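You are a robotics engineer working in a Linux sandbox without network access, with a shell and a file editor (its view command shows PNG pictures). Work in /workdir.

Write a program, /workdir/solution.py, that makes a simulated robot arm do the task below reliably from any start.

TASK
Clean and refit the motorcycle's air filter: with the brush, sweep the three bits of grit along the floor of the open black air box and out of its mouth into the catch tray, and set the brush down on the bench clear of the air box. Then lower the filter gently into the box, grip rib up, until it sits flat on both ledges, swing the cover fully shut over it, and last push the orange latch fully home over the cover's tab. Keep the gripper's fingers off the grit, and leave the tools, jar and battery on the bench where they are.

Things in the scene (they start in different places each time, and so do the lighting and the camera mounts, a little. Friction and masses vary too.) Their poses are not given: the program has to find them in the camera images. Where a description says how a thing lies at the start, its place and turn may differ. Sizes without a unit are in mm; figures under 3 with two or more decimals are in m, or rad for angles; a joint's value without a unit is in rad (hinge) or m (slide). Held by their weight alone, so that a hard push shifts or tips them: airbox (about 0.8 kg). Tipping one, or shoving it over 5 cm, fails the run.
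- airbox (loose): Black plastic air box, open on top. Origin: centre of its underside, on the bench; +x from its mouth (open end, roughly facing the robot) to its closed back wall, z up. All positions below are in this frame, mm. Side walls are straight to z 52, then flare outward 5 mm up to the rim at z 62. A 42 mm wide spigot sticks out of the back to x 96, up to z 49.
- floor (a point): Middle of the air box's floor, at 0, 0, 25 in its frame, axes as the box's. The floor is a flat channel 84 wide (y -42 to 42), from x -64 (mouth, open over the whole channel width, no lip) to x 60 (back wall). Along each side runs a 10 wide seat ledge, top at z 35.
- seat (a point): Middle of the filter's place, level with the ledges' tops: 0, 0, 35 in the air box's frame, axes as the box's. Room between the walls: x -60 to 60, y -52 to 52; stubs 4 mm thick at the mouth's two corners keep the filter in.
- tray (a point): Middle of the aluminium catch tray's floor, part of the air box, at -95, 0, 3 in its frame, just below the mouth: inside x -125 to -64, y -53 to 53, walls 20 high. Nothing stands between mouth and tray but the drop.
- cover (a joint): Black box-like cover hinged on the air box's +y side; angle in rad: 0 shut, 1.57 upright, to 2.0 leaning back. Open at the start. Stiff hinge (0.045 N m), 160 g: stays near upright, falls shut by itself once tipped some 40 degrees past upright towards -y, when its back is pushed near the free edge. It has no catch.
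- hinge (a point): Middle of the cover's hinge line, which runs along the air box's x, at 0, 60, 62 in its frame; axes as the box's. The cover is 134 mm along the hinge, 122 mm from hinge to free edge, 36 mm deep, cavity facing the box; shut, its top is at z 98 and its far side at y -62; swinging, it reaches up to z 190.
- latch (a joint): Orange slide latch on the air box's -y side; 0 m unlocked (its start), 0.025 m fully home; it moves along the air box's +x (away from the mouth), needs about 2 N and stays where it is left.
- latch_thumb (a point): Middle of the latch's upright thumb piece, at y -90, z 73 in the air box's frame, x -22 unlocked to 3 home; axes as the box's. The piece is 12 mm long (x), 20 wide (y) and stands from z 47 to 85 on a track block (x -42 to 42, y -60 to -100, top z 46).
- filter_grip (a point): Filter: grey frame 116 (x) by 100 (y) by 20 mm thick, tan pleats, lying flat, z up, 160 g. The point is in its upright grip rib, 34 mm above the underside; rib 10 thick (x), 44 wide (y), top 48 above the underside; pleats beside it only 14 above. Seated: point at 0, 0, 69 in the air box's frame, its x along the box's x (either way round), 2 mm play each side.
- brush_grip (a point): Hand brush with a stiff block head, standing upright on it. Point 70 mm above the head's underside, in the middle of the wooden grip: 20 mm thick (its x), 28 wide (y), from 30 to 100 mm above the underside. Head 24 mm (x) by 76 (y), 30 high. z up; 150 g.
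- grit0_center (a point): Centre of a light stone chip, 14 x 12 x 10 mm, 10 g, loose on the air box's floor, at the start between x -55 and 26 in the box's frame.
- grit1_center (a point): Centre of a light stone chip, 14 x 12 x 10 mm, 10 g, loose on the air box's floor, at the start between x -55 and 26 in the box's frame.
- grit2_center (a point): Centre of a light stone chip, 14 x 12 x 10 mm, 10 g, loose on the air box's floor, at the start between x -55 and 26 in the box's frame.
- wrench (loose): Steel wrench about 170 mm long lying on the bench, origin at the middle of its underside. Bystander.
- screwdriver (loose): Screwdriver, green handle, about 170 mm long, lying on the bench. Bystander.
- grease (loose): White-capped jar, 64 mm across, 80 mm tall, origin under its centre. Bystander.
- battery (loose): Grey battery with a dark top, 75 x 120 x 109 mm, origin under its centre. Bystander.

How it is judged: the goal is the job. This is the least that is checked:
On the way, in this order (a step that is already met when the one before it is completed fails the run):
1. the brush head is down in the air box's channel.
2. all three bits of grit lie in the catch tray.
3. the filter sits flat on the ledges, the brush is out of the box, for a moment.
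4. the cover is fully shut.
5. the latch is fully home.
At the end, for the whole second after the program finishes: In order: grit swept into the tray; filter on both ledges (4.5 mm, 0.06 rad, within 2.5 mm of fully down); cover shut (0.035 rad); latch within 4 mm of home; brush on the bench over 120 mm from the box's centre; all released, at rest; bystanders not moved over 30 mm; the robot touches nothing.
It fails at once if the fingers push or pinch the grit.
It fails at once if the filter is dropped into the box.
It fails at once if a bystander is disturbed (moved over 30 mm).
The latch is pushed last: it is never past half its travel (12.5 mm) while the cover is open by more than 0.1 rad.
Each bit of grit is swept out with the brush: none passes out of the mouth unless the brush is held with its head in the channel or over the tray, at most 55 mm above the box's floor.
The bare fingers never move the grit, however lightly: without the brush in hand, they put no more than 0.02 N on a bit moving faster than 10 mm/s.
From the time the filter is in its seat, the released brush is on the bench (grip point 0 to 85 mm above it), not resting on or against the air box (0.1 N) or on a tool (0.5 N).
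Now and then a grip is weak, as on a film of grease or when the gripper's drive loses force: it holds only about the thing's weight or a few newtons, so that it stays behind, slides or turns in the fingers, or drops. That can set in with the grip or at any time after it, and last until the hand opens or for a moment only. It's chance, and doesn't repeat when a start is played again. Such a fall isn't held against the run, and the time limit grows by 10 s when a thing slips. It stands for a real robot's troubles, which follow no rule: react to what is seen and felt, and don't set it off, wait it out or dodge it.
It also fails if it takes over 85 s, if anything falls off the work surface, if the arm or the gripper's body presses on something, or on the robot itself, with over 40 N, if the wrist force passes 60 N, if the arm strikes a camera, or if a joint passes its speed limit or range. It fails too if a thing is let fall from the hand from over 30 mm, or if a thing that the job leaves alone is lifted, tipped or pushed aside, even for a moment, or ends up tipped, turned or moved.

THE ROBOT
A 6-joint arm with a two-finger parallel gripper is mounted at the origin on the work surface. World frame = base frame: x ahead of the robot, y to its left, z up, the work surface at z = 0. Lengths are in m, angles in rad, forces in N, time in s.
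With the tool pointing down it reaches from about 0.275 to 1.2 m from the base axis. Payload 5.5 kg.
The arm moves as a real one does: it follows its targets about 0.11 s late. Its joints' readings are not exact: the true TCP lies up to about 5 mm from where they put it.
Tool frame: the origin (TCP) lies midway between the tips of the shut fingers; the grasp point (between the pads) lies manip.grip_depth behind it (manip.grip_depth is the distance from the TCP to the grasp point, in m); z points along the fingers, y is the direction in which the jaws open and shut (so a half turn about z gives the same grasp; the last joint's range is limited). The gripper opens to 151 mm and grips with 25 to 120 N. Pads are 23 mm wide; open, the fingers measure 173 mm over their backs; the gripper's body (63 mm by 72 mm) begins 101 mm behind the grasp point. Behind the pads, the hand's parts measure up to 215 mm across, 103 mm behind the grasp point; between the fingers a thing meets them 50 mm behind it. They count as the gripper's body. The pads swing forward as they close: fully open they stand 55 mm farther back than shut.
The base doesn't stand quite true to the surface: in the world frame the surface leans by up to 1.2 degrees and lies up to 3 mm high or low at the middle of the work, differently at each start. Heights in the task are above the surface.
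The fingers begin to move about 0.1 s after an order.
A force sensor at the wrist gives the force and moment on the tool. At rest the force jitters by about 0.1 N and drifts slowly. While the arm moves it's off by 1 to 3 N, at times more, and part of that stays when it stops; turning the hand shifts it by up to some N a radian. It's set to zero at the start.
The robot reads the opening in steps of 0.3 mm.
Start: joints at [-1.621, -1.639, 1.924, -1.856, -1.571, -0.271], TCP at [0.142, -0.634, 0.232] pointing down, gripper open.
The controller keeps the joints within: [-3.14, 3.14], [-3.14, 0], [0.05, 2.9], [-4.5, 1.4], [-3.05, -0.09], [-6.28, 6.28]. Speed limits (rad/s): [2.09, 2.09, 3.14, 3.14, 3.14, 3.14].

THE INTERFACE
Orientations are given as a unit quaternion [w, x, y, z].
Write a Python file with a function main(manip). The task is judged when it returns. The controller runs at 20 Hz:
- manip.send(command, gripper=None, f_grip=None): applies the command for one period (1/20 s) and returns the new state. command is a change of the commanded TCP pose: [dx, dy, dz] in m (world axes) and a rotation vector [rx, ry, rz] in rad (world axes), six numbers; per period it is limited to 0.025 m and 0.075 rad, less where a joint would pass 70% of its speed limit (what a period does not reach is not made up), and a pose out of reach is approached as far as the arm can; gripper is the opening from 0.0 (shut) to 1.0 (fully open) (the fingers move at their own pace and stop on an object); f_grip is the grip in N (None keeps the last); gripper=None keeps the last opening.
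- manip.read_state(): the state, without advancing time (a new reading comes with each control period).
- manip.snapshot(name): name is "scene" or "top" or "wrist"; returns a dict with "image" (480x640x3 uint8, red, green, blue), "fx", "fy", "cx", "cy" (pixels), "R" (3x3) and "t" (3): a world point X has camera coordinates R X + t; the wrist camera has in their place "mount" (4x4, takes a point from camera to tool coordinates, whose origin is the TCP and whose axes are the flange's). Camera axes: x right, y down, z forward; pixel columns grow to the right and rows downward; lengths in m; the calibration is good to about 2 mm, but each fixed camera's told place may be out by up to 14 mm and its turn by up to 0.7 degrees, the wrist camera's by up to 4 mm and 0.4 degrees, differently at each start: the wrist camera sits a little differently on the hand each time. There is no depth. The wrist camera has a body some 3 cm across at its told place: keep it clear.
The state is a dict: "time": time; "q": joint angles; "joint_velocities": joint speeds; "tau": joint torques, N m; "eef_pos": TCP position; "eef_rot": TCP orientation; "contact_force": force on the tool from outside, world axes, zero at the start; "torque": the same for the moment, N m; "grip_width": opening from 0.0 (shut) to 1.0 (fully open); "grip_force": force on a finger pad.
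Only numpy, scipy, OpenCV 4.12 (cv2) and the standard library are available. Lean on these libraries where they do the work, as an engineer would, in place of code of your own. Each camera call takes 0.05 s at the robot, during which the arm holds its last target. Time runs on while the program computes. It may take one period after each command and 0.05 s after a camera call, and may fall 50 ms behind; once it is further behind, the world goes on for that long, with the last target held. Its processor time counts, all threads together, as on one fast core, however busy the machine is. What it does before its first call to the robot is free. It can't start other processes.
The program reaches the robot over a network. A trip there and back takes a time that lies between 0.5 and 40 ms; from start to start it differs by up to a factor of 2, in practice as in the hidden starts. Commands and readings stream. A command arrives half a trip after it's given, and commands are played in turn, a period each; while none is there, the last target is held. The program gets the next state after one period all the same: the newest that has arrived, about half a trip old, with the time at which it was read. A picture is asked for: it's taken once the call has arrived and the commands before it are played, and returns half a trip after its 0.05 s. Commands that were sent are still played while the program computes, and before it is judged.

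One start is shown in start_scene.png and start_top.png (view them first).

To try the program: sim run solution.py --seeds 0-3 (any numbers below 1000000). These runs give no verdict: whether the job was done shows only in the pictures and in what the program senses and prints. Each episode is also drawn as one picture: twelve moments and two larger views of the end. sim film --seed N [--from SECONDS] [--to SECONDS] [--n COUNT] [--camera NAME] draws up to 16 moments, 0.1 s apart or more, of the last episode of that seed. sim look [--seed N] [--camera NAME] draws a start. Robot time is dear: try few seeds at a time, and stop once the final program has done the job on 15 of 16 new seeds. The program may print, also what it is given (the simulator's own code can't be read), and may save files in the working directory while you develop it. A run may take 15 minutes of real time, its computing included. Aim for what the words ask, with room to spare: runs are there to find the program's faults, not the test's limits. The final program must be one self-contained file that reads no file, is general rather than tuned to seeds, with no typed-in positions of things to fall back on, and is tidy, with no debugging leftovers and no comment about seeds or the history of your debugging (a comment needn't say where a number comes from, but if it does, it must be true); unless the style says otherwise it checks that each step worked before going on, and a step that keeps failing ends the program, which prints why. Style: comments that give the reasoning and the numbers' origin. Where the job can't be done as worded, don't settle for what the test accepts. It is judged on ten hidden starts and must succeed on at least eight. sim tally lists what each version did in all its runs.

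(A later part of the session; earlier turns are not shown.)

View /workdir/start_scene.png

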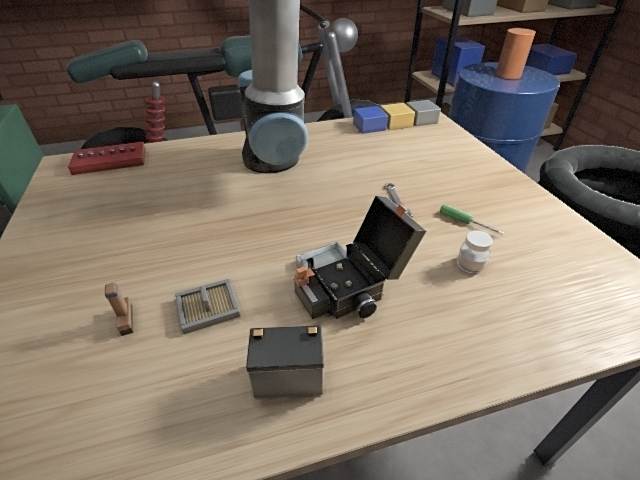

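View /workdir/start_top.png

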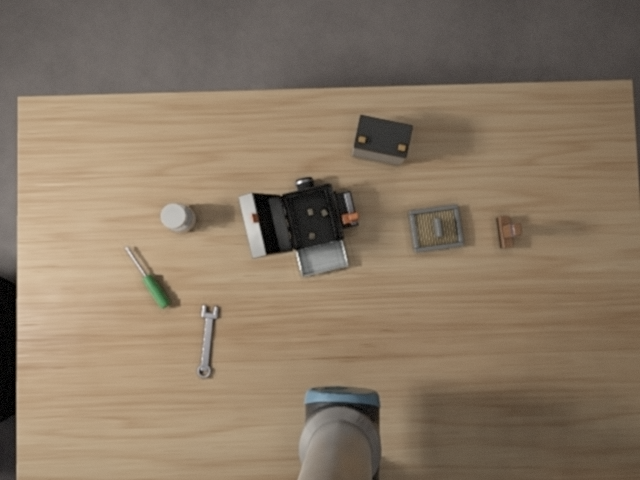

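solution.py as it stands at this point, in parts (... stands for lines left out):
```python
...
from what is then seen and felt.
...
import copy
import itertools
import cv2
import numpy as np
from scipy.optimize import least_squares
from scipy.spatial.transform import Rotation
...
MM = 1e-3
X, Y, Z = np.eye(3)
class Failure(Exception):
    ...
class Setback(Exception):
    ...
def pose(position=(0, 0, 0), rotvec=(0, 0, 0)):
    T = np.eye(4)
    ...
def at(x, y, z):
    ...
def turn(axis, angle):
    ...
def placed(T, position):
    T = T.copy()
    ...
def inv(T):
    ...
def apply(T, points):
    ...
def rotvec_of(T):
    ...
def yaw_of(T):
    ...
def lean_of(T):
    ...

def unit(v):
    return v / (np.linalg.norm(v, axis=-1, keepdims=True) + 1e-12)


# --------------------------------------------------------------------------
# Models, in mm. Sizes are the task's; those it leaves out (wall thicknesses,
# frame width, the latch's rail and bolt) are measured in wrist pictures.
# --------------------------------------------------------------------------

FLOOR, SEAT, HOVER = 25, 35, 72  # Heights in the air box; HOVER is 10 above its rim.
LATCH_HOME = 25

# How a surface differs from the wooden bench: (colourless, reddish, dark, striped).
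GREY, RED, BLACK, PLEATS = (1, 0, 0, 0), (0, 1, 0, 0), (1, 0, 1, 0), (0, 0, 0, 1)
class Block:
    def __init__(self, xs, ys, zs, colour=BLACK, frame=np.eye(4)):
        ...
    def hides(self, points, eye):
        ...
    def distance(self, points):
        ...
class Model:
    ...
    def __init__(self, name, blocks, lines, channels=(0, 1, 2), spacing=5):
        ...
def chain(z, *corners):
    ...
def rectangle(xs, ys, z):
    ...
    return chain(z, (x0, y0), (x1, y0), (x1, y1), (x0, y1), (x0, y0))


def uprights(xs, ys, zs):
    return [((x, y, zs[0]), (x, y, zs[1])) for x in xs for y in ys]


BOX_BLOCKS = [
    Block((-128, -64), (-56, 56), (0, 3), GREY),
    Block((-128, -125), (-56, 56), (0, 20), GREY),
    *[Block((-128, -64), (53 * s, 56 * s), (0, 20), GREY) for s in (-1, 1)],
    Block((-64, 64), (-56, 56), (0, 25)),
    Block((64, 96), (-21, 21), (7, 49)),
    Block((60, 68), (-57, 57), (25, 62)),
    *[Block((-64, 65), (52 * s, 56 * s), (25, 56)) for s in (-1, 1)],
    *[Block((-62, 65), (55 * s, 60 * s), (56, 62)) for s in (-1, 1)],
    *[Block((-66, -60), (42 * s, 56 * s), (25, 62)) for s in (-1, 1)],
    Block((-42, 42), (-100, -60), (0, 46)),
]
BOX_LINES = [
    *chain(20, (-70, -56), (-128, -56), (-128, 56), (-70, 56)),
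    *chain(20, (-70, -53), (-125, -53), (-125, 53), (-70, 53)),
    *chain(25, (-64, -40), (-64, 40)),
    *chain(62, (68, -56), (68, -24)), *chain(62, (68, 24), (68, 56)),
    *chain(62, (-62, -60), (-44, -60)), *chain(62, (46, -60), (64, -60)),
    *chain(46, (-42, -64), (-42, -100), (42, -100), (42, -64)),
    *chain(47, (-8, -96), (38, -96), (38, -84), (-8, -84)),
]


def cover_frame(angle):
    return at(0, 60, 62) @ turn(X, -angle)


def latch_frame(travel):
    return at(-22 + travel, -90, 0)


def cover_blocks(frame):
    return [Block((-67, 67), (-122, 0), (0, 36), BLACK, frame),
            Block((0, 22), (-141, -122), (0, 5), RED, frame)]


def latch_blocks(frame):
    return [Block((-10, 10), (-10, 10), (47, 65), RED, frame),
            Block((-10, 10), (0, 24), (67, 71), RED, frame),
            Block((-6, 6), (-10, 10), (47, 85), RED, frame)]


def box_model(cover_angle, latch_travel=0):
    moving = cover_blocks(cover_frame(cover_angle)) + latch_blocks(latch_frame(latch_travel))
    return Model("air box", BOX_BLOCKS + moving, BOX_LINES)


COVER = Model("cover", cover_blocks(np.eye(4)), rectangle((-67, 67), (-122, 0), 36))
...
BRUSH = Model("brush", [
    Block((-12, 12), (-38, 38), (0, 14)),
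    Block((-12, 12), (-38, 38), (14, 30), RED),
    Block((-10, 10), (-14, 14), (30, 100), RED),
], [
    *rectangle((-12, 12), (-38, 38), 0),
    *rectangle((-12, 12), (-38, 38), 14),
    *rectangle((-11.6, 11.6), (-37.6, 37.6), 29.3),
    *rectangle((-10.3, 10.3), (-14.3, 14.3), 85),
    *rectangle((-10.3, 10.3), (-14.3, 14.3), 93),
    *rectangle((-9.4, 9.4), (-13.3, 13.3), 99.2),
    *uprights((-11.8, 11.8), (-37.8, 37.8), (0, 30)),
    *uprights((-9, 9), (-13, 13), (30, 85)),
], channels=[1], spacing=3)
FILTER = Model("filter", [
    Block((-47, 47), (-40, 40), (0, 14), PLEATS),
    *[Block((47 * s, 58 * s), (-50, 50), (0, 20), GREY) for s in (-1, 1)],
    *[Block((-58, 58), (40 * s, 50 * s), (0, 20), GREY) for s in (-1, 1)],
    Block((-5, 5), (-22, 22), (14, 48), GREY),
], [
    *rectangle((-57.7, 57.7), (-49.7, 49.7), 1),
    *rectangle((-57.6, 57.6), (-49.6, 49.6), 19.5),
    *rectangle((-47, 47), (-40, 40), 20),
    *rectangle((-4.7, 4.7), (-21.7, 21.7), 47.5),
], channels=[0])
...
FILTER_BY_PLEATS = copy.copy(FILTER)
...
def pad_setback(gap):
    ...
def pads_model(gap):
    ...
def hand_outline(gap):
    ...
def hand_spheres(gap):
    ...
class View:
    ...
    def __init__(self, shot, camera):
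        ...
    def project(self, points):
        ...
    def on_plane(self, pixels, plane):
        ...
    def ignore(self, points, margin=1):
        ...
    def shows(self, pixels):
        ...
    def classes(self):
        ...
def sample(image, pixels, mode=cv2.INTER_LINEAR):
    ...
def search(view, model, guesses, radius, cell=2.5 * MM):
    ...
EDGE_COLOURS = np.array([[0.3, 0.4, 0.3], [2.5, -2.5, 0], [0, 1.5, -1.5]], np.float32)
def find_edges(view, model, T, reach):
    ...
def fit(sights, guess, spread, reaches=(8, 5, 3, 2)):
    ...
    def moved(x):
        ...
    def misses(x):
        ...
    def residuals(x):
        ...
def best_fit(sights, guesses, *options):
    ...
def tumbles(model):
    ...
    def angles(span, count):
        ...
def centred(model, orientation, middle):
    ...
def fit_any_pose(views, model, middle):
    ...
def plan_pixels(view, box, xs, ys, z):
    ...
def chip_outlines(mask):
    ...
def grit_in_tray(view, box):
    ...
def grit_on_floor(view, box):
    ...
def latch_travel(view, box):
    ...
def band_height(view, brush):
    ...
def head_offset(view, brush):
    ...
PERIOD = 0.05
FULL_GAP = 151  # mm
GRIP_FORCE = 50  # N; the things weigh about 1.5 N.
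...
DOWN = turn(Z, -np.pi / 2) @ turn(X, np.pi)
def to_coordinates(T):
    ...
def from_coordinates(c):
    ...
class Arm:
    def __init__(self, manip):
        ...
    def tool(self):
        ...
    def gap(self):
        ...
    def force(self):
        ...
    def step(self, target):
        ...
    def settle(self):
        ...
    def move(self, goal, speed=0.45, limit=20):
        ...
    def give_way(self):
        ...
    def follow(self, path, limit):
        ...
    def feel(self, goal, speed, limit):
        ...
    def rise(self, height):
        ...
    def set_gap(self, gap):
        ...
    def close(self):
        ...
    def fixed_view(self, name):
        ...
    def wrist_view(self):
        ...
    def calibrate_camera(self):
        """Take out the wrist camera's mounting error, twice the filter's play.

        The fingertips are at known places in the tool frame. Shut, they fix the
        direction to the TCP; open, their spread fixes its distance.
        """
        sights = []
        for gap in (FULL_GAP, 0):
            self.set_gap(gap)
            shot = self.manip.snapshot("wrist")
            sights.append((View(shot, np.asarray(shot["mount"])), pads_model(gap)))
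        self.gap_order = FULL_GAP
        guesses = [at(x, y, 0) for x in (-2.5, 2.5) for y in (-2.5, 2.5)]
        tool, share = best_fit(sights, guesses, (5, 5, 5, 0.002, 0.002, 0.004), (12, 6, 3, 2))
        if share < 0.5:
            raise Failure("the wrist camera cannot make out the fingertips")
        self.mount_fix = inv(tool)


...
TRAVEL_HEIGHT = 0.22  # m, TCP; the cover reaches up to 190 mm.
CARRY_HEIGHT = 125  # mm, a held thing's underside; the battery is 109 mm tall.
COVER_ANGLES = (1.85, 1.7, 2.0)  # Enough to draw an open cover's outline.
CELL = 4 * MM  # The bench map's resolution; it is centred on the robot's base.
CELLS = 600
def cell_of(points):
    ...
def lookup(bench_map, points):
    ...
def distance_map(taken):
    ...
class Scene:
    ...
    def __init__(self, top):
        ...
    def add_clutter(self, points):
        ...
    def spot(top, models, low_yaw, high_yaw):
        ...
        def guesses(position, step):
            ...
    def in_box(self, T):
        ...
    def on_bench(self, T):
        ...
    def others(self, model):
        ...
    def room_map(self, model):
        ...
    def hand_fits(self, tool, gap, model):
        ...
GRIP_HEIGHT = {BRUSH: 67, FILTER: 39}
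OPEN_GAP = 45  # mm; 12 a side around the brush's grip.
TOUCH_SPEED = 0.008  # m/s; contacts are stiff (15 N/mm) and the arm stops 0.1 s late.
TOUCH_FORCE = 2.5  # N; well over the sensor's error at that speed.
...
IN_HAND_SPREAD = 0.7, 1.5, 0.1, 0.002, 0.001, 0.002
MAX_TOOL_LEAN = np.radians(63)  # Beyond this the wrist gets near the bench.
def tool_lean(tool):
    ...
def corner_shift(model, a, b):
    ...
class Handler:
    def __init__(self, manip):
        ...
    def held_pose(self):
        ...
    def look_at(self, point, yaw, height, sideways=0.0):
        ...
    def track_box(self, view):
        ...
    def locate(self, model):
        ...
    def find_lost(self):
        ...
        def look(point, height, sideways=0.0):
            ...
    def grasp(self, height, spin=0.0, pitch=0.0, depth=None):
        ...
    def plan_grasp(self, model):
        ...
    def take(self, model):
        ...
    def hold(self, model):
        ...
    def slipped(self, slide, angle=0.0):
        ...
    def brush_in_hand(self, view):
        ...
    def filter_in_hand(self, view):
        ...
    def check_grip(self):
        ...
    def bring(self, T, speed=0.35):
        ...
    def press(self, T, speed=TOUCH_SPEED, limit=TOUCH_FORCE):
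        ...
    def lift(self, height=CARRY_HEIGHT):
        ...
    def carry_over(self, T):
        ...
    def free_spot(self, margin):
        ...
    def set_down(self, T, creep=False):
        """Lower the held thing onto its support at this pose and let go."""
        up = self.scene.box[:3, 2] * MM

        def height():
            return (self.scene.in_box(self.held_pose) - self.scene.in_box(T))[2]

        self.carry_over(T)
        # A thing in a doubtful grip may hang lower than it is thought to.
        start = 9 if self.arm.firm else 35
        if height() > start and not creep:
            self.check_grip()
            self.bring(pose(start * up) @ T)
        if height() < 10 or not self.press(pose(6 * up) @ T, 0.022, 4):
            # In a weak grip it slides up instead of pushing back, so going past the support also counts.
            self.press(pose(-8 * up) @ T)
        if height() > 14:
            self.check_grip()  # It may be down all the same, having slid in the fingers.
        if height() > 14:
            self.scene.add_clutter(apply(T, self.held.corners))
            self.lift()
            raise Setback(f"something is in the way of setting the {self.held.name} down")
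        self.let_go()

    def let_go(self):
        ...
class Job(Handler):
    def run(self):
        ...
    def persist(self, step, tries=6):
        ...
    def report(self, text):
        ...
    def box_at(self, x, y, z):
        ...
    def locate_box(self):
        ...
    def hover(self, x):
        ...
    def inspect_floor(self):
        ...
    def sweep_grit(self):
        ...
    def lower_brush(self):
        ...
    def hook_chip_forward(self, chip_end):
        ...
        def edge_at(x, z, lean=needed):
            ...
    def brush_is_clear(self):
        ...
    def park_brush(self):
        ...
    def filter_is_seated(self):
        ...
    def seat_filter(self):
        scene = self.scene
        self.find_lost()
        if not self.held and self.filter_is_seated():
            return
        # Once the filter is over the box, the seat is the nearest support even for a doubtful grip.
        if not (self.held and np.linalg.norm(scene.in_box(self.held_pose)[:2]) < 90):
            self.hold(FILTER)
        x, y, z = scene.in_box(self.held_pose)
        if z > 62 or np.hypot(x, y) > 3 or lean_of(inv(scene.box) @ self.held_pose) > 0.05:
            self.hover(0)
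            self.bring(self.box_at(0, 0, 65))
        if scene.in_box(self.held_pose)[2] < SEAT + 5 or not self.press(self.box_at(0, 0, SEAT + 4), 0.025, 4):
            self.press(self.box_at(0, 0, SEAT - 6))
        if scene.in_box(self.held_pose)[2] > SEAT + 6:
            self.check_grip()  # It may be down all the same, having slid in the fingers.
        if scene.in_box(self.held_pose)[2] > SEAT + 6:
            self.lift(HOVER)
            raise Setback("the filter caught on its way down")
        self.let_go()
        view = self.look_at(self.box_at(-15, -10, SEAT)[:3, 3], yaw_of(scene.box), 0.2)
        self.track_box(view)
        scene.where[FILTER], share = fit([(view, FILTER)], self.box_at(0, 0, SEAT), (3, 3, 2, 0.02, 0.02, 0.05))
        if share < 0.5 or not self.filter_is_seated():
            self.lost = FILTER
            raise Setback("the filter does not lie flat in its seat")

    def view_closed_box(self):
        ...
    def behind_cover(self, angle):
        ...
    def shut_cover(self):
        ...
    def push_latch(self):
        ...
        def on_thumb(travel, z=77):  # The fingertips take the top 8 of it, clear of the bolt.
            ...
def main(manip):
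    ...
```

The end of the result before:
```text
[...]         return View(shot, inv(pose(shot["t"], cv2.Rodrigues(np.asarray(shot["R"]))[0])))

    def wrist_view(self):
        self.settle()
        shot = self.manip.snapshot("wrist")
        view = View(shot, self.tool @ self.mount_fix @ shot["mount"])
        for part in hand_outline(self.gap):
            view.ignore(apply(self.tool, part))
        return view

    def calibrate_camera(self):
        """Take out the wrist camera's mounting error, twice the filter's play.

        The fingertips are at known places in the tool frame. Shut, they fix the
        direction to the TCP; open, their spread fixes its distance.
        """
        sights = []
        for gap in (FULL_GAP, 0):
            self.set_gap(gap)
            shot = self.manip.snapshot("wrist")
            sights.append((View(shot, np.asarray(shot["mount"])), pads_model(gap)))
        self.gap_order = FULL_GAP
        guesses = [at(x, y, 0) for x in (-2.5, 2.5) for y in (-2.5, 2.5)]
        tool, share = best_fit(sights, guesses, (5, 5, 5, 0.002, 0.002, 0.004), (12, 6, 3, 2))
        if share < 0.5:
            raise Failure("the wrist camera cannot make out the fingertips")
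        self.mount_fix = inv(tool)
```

```bash
cd /workdir; python3 - <<'E'
exec(open('dev/ed.py').read())
sub(J,"        if scene.in_box(self.held_pose)[2] > SEAT + 6:\n            self.check_grip","        self.let_go()\n        view",'''        # The walls are straight for 17 above the seat, so it can only catch higher than that.
        if scene.in_box(self.held_pose)[2] > SEAT + 13:
            self.check_grip()  # It may be down all the same, having slid in the fingers.
        if scene.in_box(self.held_pose)[2] > SEAT + 13:
            self.lift(HOVER)
            if not self.arm.firm:  # A second catch, or a doubtful grip: start again from the bench.
                self.set_down(self.free_spot(0.02))
            self.arm.firm = False
            raise Setback("the filter caught on its way down")
''')
rep(M,"def box_model(cover_angle, latch_travel=0):","def box_model(cover_angle):");rep(M,"latch_frame(latch_travel))","latch_frame(0))")
sub(M,"BOX_BLOCKS = [","\n\ndef cover_frame",'''BOX_BLOCKS = [
    Block((-128, -64), (-56, 56), (0, 3), GREY),  # Tray and its walls.
    Block((-128, -125), (-56, 56), (0, 20), GREY),
    *[Block((-128, -64), (53 * s, 56 * s), (0, 20), GREY) for s in (-1, 1)],
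    Block((-64, 64), (-56, 56), (0, 25)),  # Floor.
    Block((64, 96), (-21, 21), (7, 49)),  # Spigot.
    Block((60, 68), (-57, 57), (25, 62)),  # Back wall.
    *[Block((-64, 65), (52 * s, 56 * s), (25, 56)) for s in (-1, 1)],  # Side walls and their flares.
    *[Block((-62, 65), (55 * s, 60 * s), (56, 62)) for s in (-1, 1)],
    *[Block((-66, -60), (42 * s, 56 * s), (25, 62)) for s in (-1, 1)],  # Stubs.
    Block((-42, 42), (-100, -60), (0, 46)),  # The latch's track.
]
BOX_LINES = [
    *chain(20, (-70, -56), (-128, -56), (-128, 56), (-70, 56)),  # The tray's rim.
    *chain(20, (-70, -53), (-125, -53), (-125, 53), (-70, 53)),
    *chain(25, (-64, -40), (-64, 40)),  # The floor's end at the mouth.
    *chain(62, (68, -56), (68, -24)), *chain(62, (68, 24), (68, 56)),  # The rim, where wood is behind it.
    *chain(62, (-62, -60), (-44, -60)), *chain(62, (46, -60), (64, -60)),
    *chain(46, (-42, -64), (-42, -100), (42, -100), (42, -64)),  # The track and its bright rail.
    *chain(47, (-8, -96), (38, -96), (38, -84), (-8, -84)),
]
''')
rep(M,"are measured in wrist pictures.","are estimated from wrist pictures.")
rep(M,"def cover_blocks(frame):\n",'def cover_blocks(frame):\n    """The cover and its orange tab."""\n')
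rep(M,"def latch_blocks(frame):\n",'def latch_blocks(frame):\n    """Slider, bolt and thumb piece."""\n')
rep(R,"mounting error, twice the filter's play.","mounting error, which can be twice the filter's play.")
E
cat dev/0_head.py dev/[a-e]_*.py > solution.py; sim run solution.py --seeds 200-203
```

```text
seed 200: stopped at 95.01 s: out of time (95.01 s, 0.48 s of it while the program computed)
  peaks (forces smoothed over 0.04 s; joint_speed as a share of its limit): {'wrist_N': 13.62, 'joint_speed': 0.55}
  printed:
      5.0 s  locate box: done
     34.6 s  sweep grit: the brush did not meet the floor where it should
     67.0 s  sweep grit: the brush did not meet the floor where it should
seed 201: ran (50.88 s, 0.57 s of it while the program computed)
  peaks (forces smoothed over 0.04 s; joint_speed as a share of its limit): {'wrist_N': 17.36, 'joint_speed': 0.49}
  printed:
      4.6 s  locate box: done
     19.8 s  chips seen: 0 on the floor, 3 in the tray
     19.8 s  sweep grit: done
     24.8 s  park brush: done
     36.5 s  seat filter: done
     42.7 s  shut cover: done
     49.0 s  push latch: done
seed 202: ran (55.03 s, 0.89 s of it while the program computed)
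  peaks (forces smoothed over 0.04 s; joint_speed as a share of its limit): {'wrist_N': 14.68, 'joint_speed': 0.54}
  printed:
      4.4 s  locate box: done
     23.0 s  chips seen: 0 on the floor, 3 in the tray
     23.0 s  sweep grit: done
     27.8 s  park brush: done
     35.0 s  seat filter: the filter has moved in the fingers
     40.7 s  seat filter: done
     46.9 s  shut cover: done
     53.2 s  push latch: done
seed 203: stopped at 85.00 s: out of time (85.0 s, 0.51 s of it while the program computed)
  peaks (forces smoothed over 0.04 s; joint_speed as a share of its limit): {'wrist_N': 15.34, 'joint_speed': 0.48}
  printed:
      5.0 s  locate box: done
     35.5 s  sweep grit: the brush did not meet the floor where it should
     68.4 s  sweep grit: the brush did not meet the floor where it should
seed 200 drawn, picture: /workdir/pics/film_22_200.png
seed 201 drawn, picture: /workdir/pics/film_22_201.png
seed 202 drawn, picture: /workdir/pics/film_22_202.png
seed 203 drawn, picture: /workdir/pics/film_22_203.png
4 run
```

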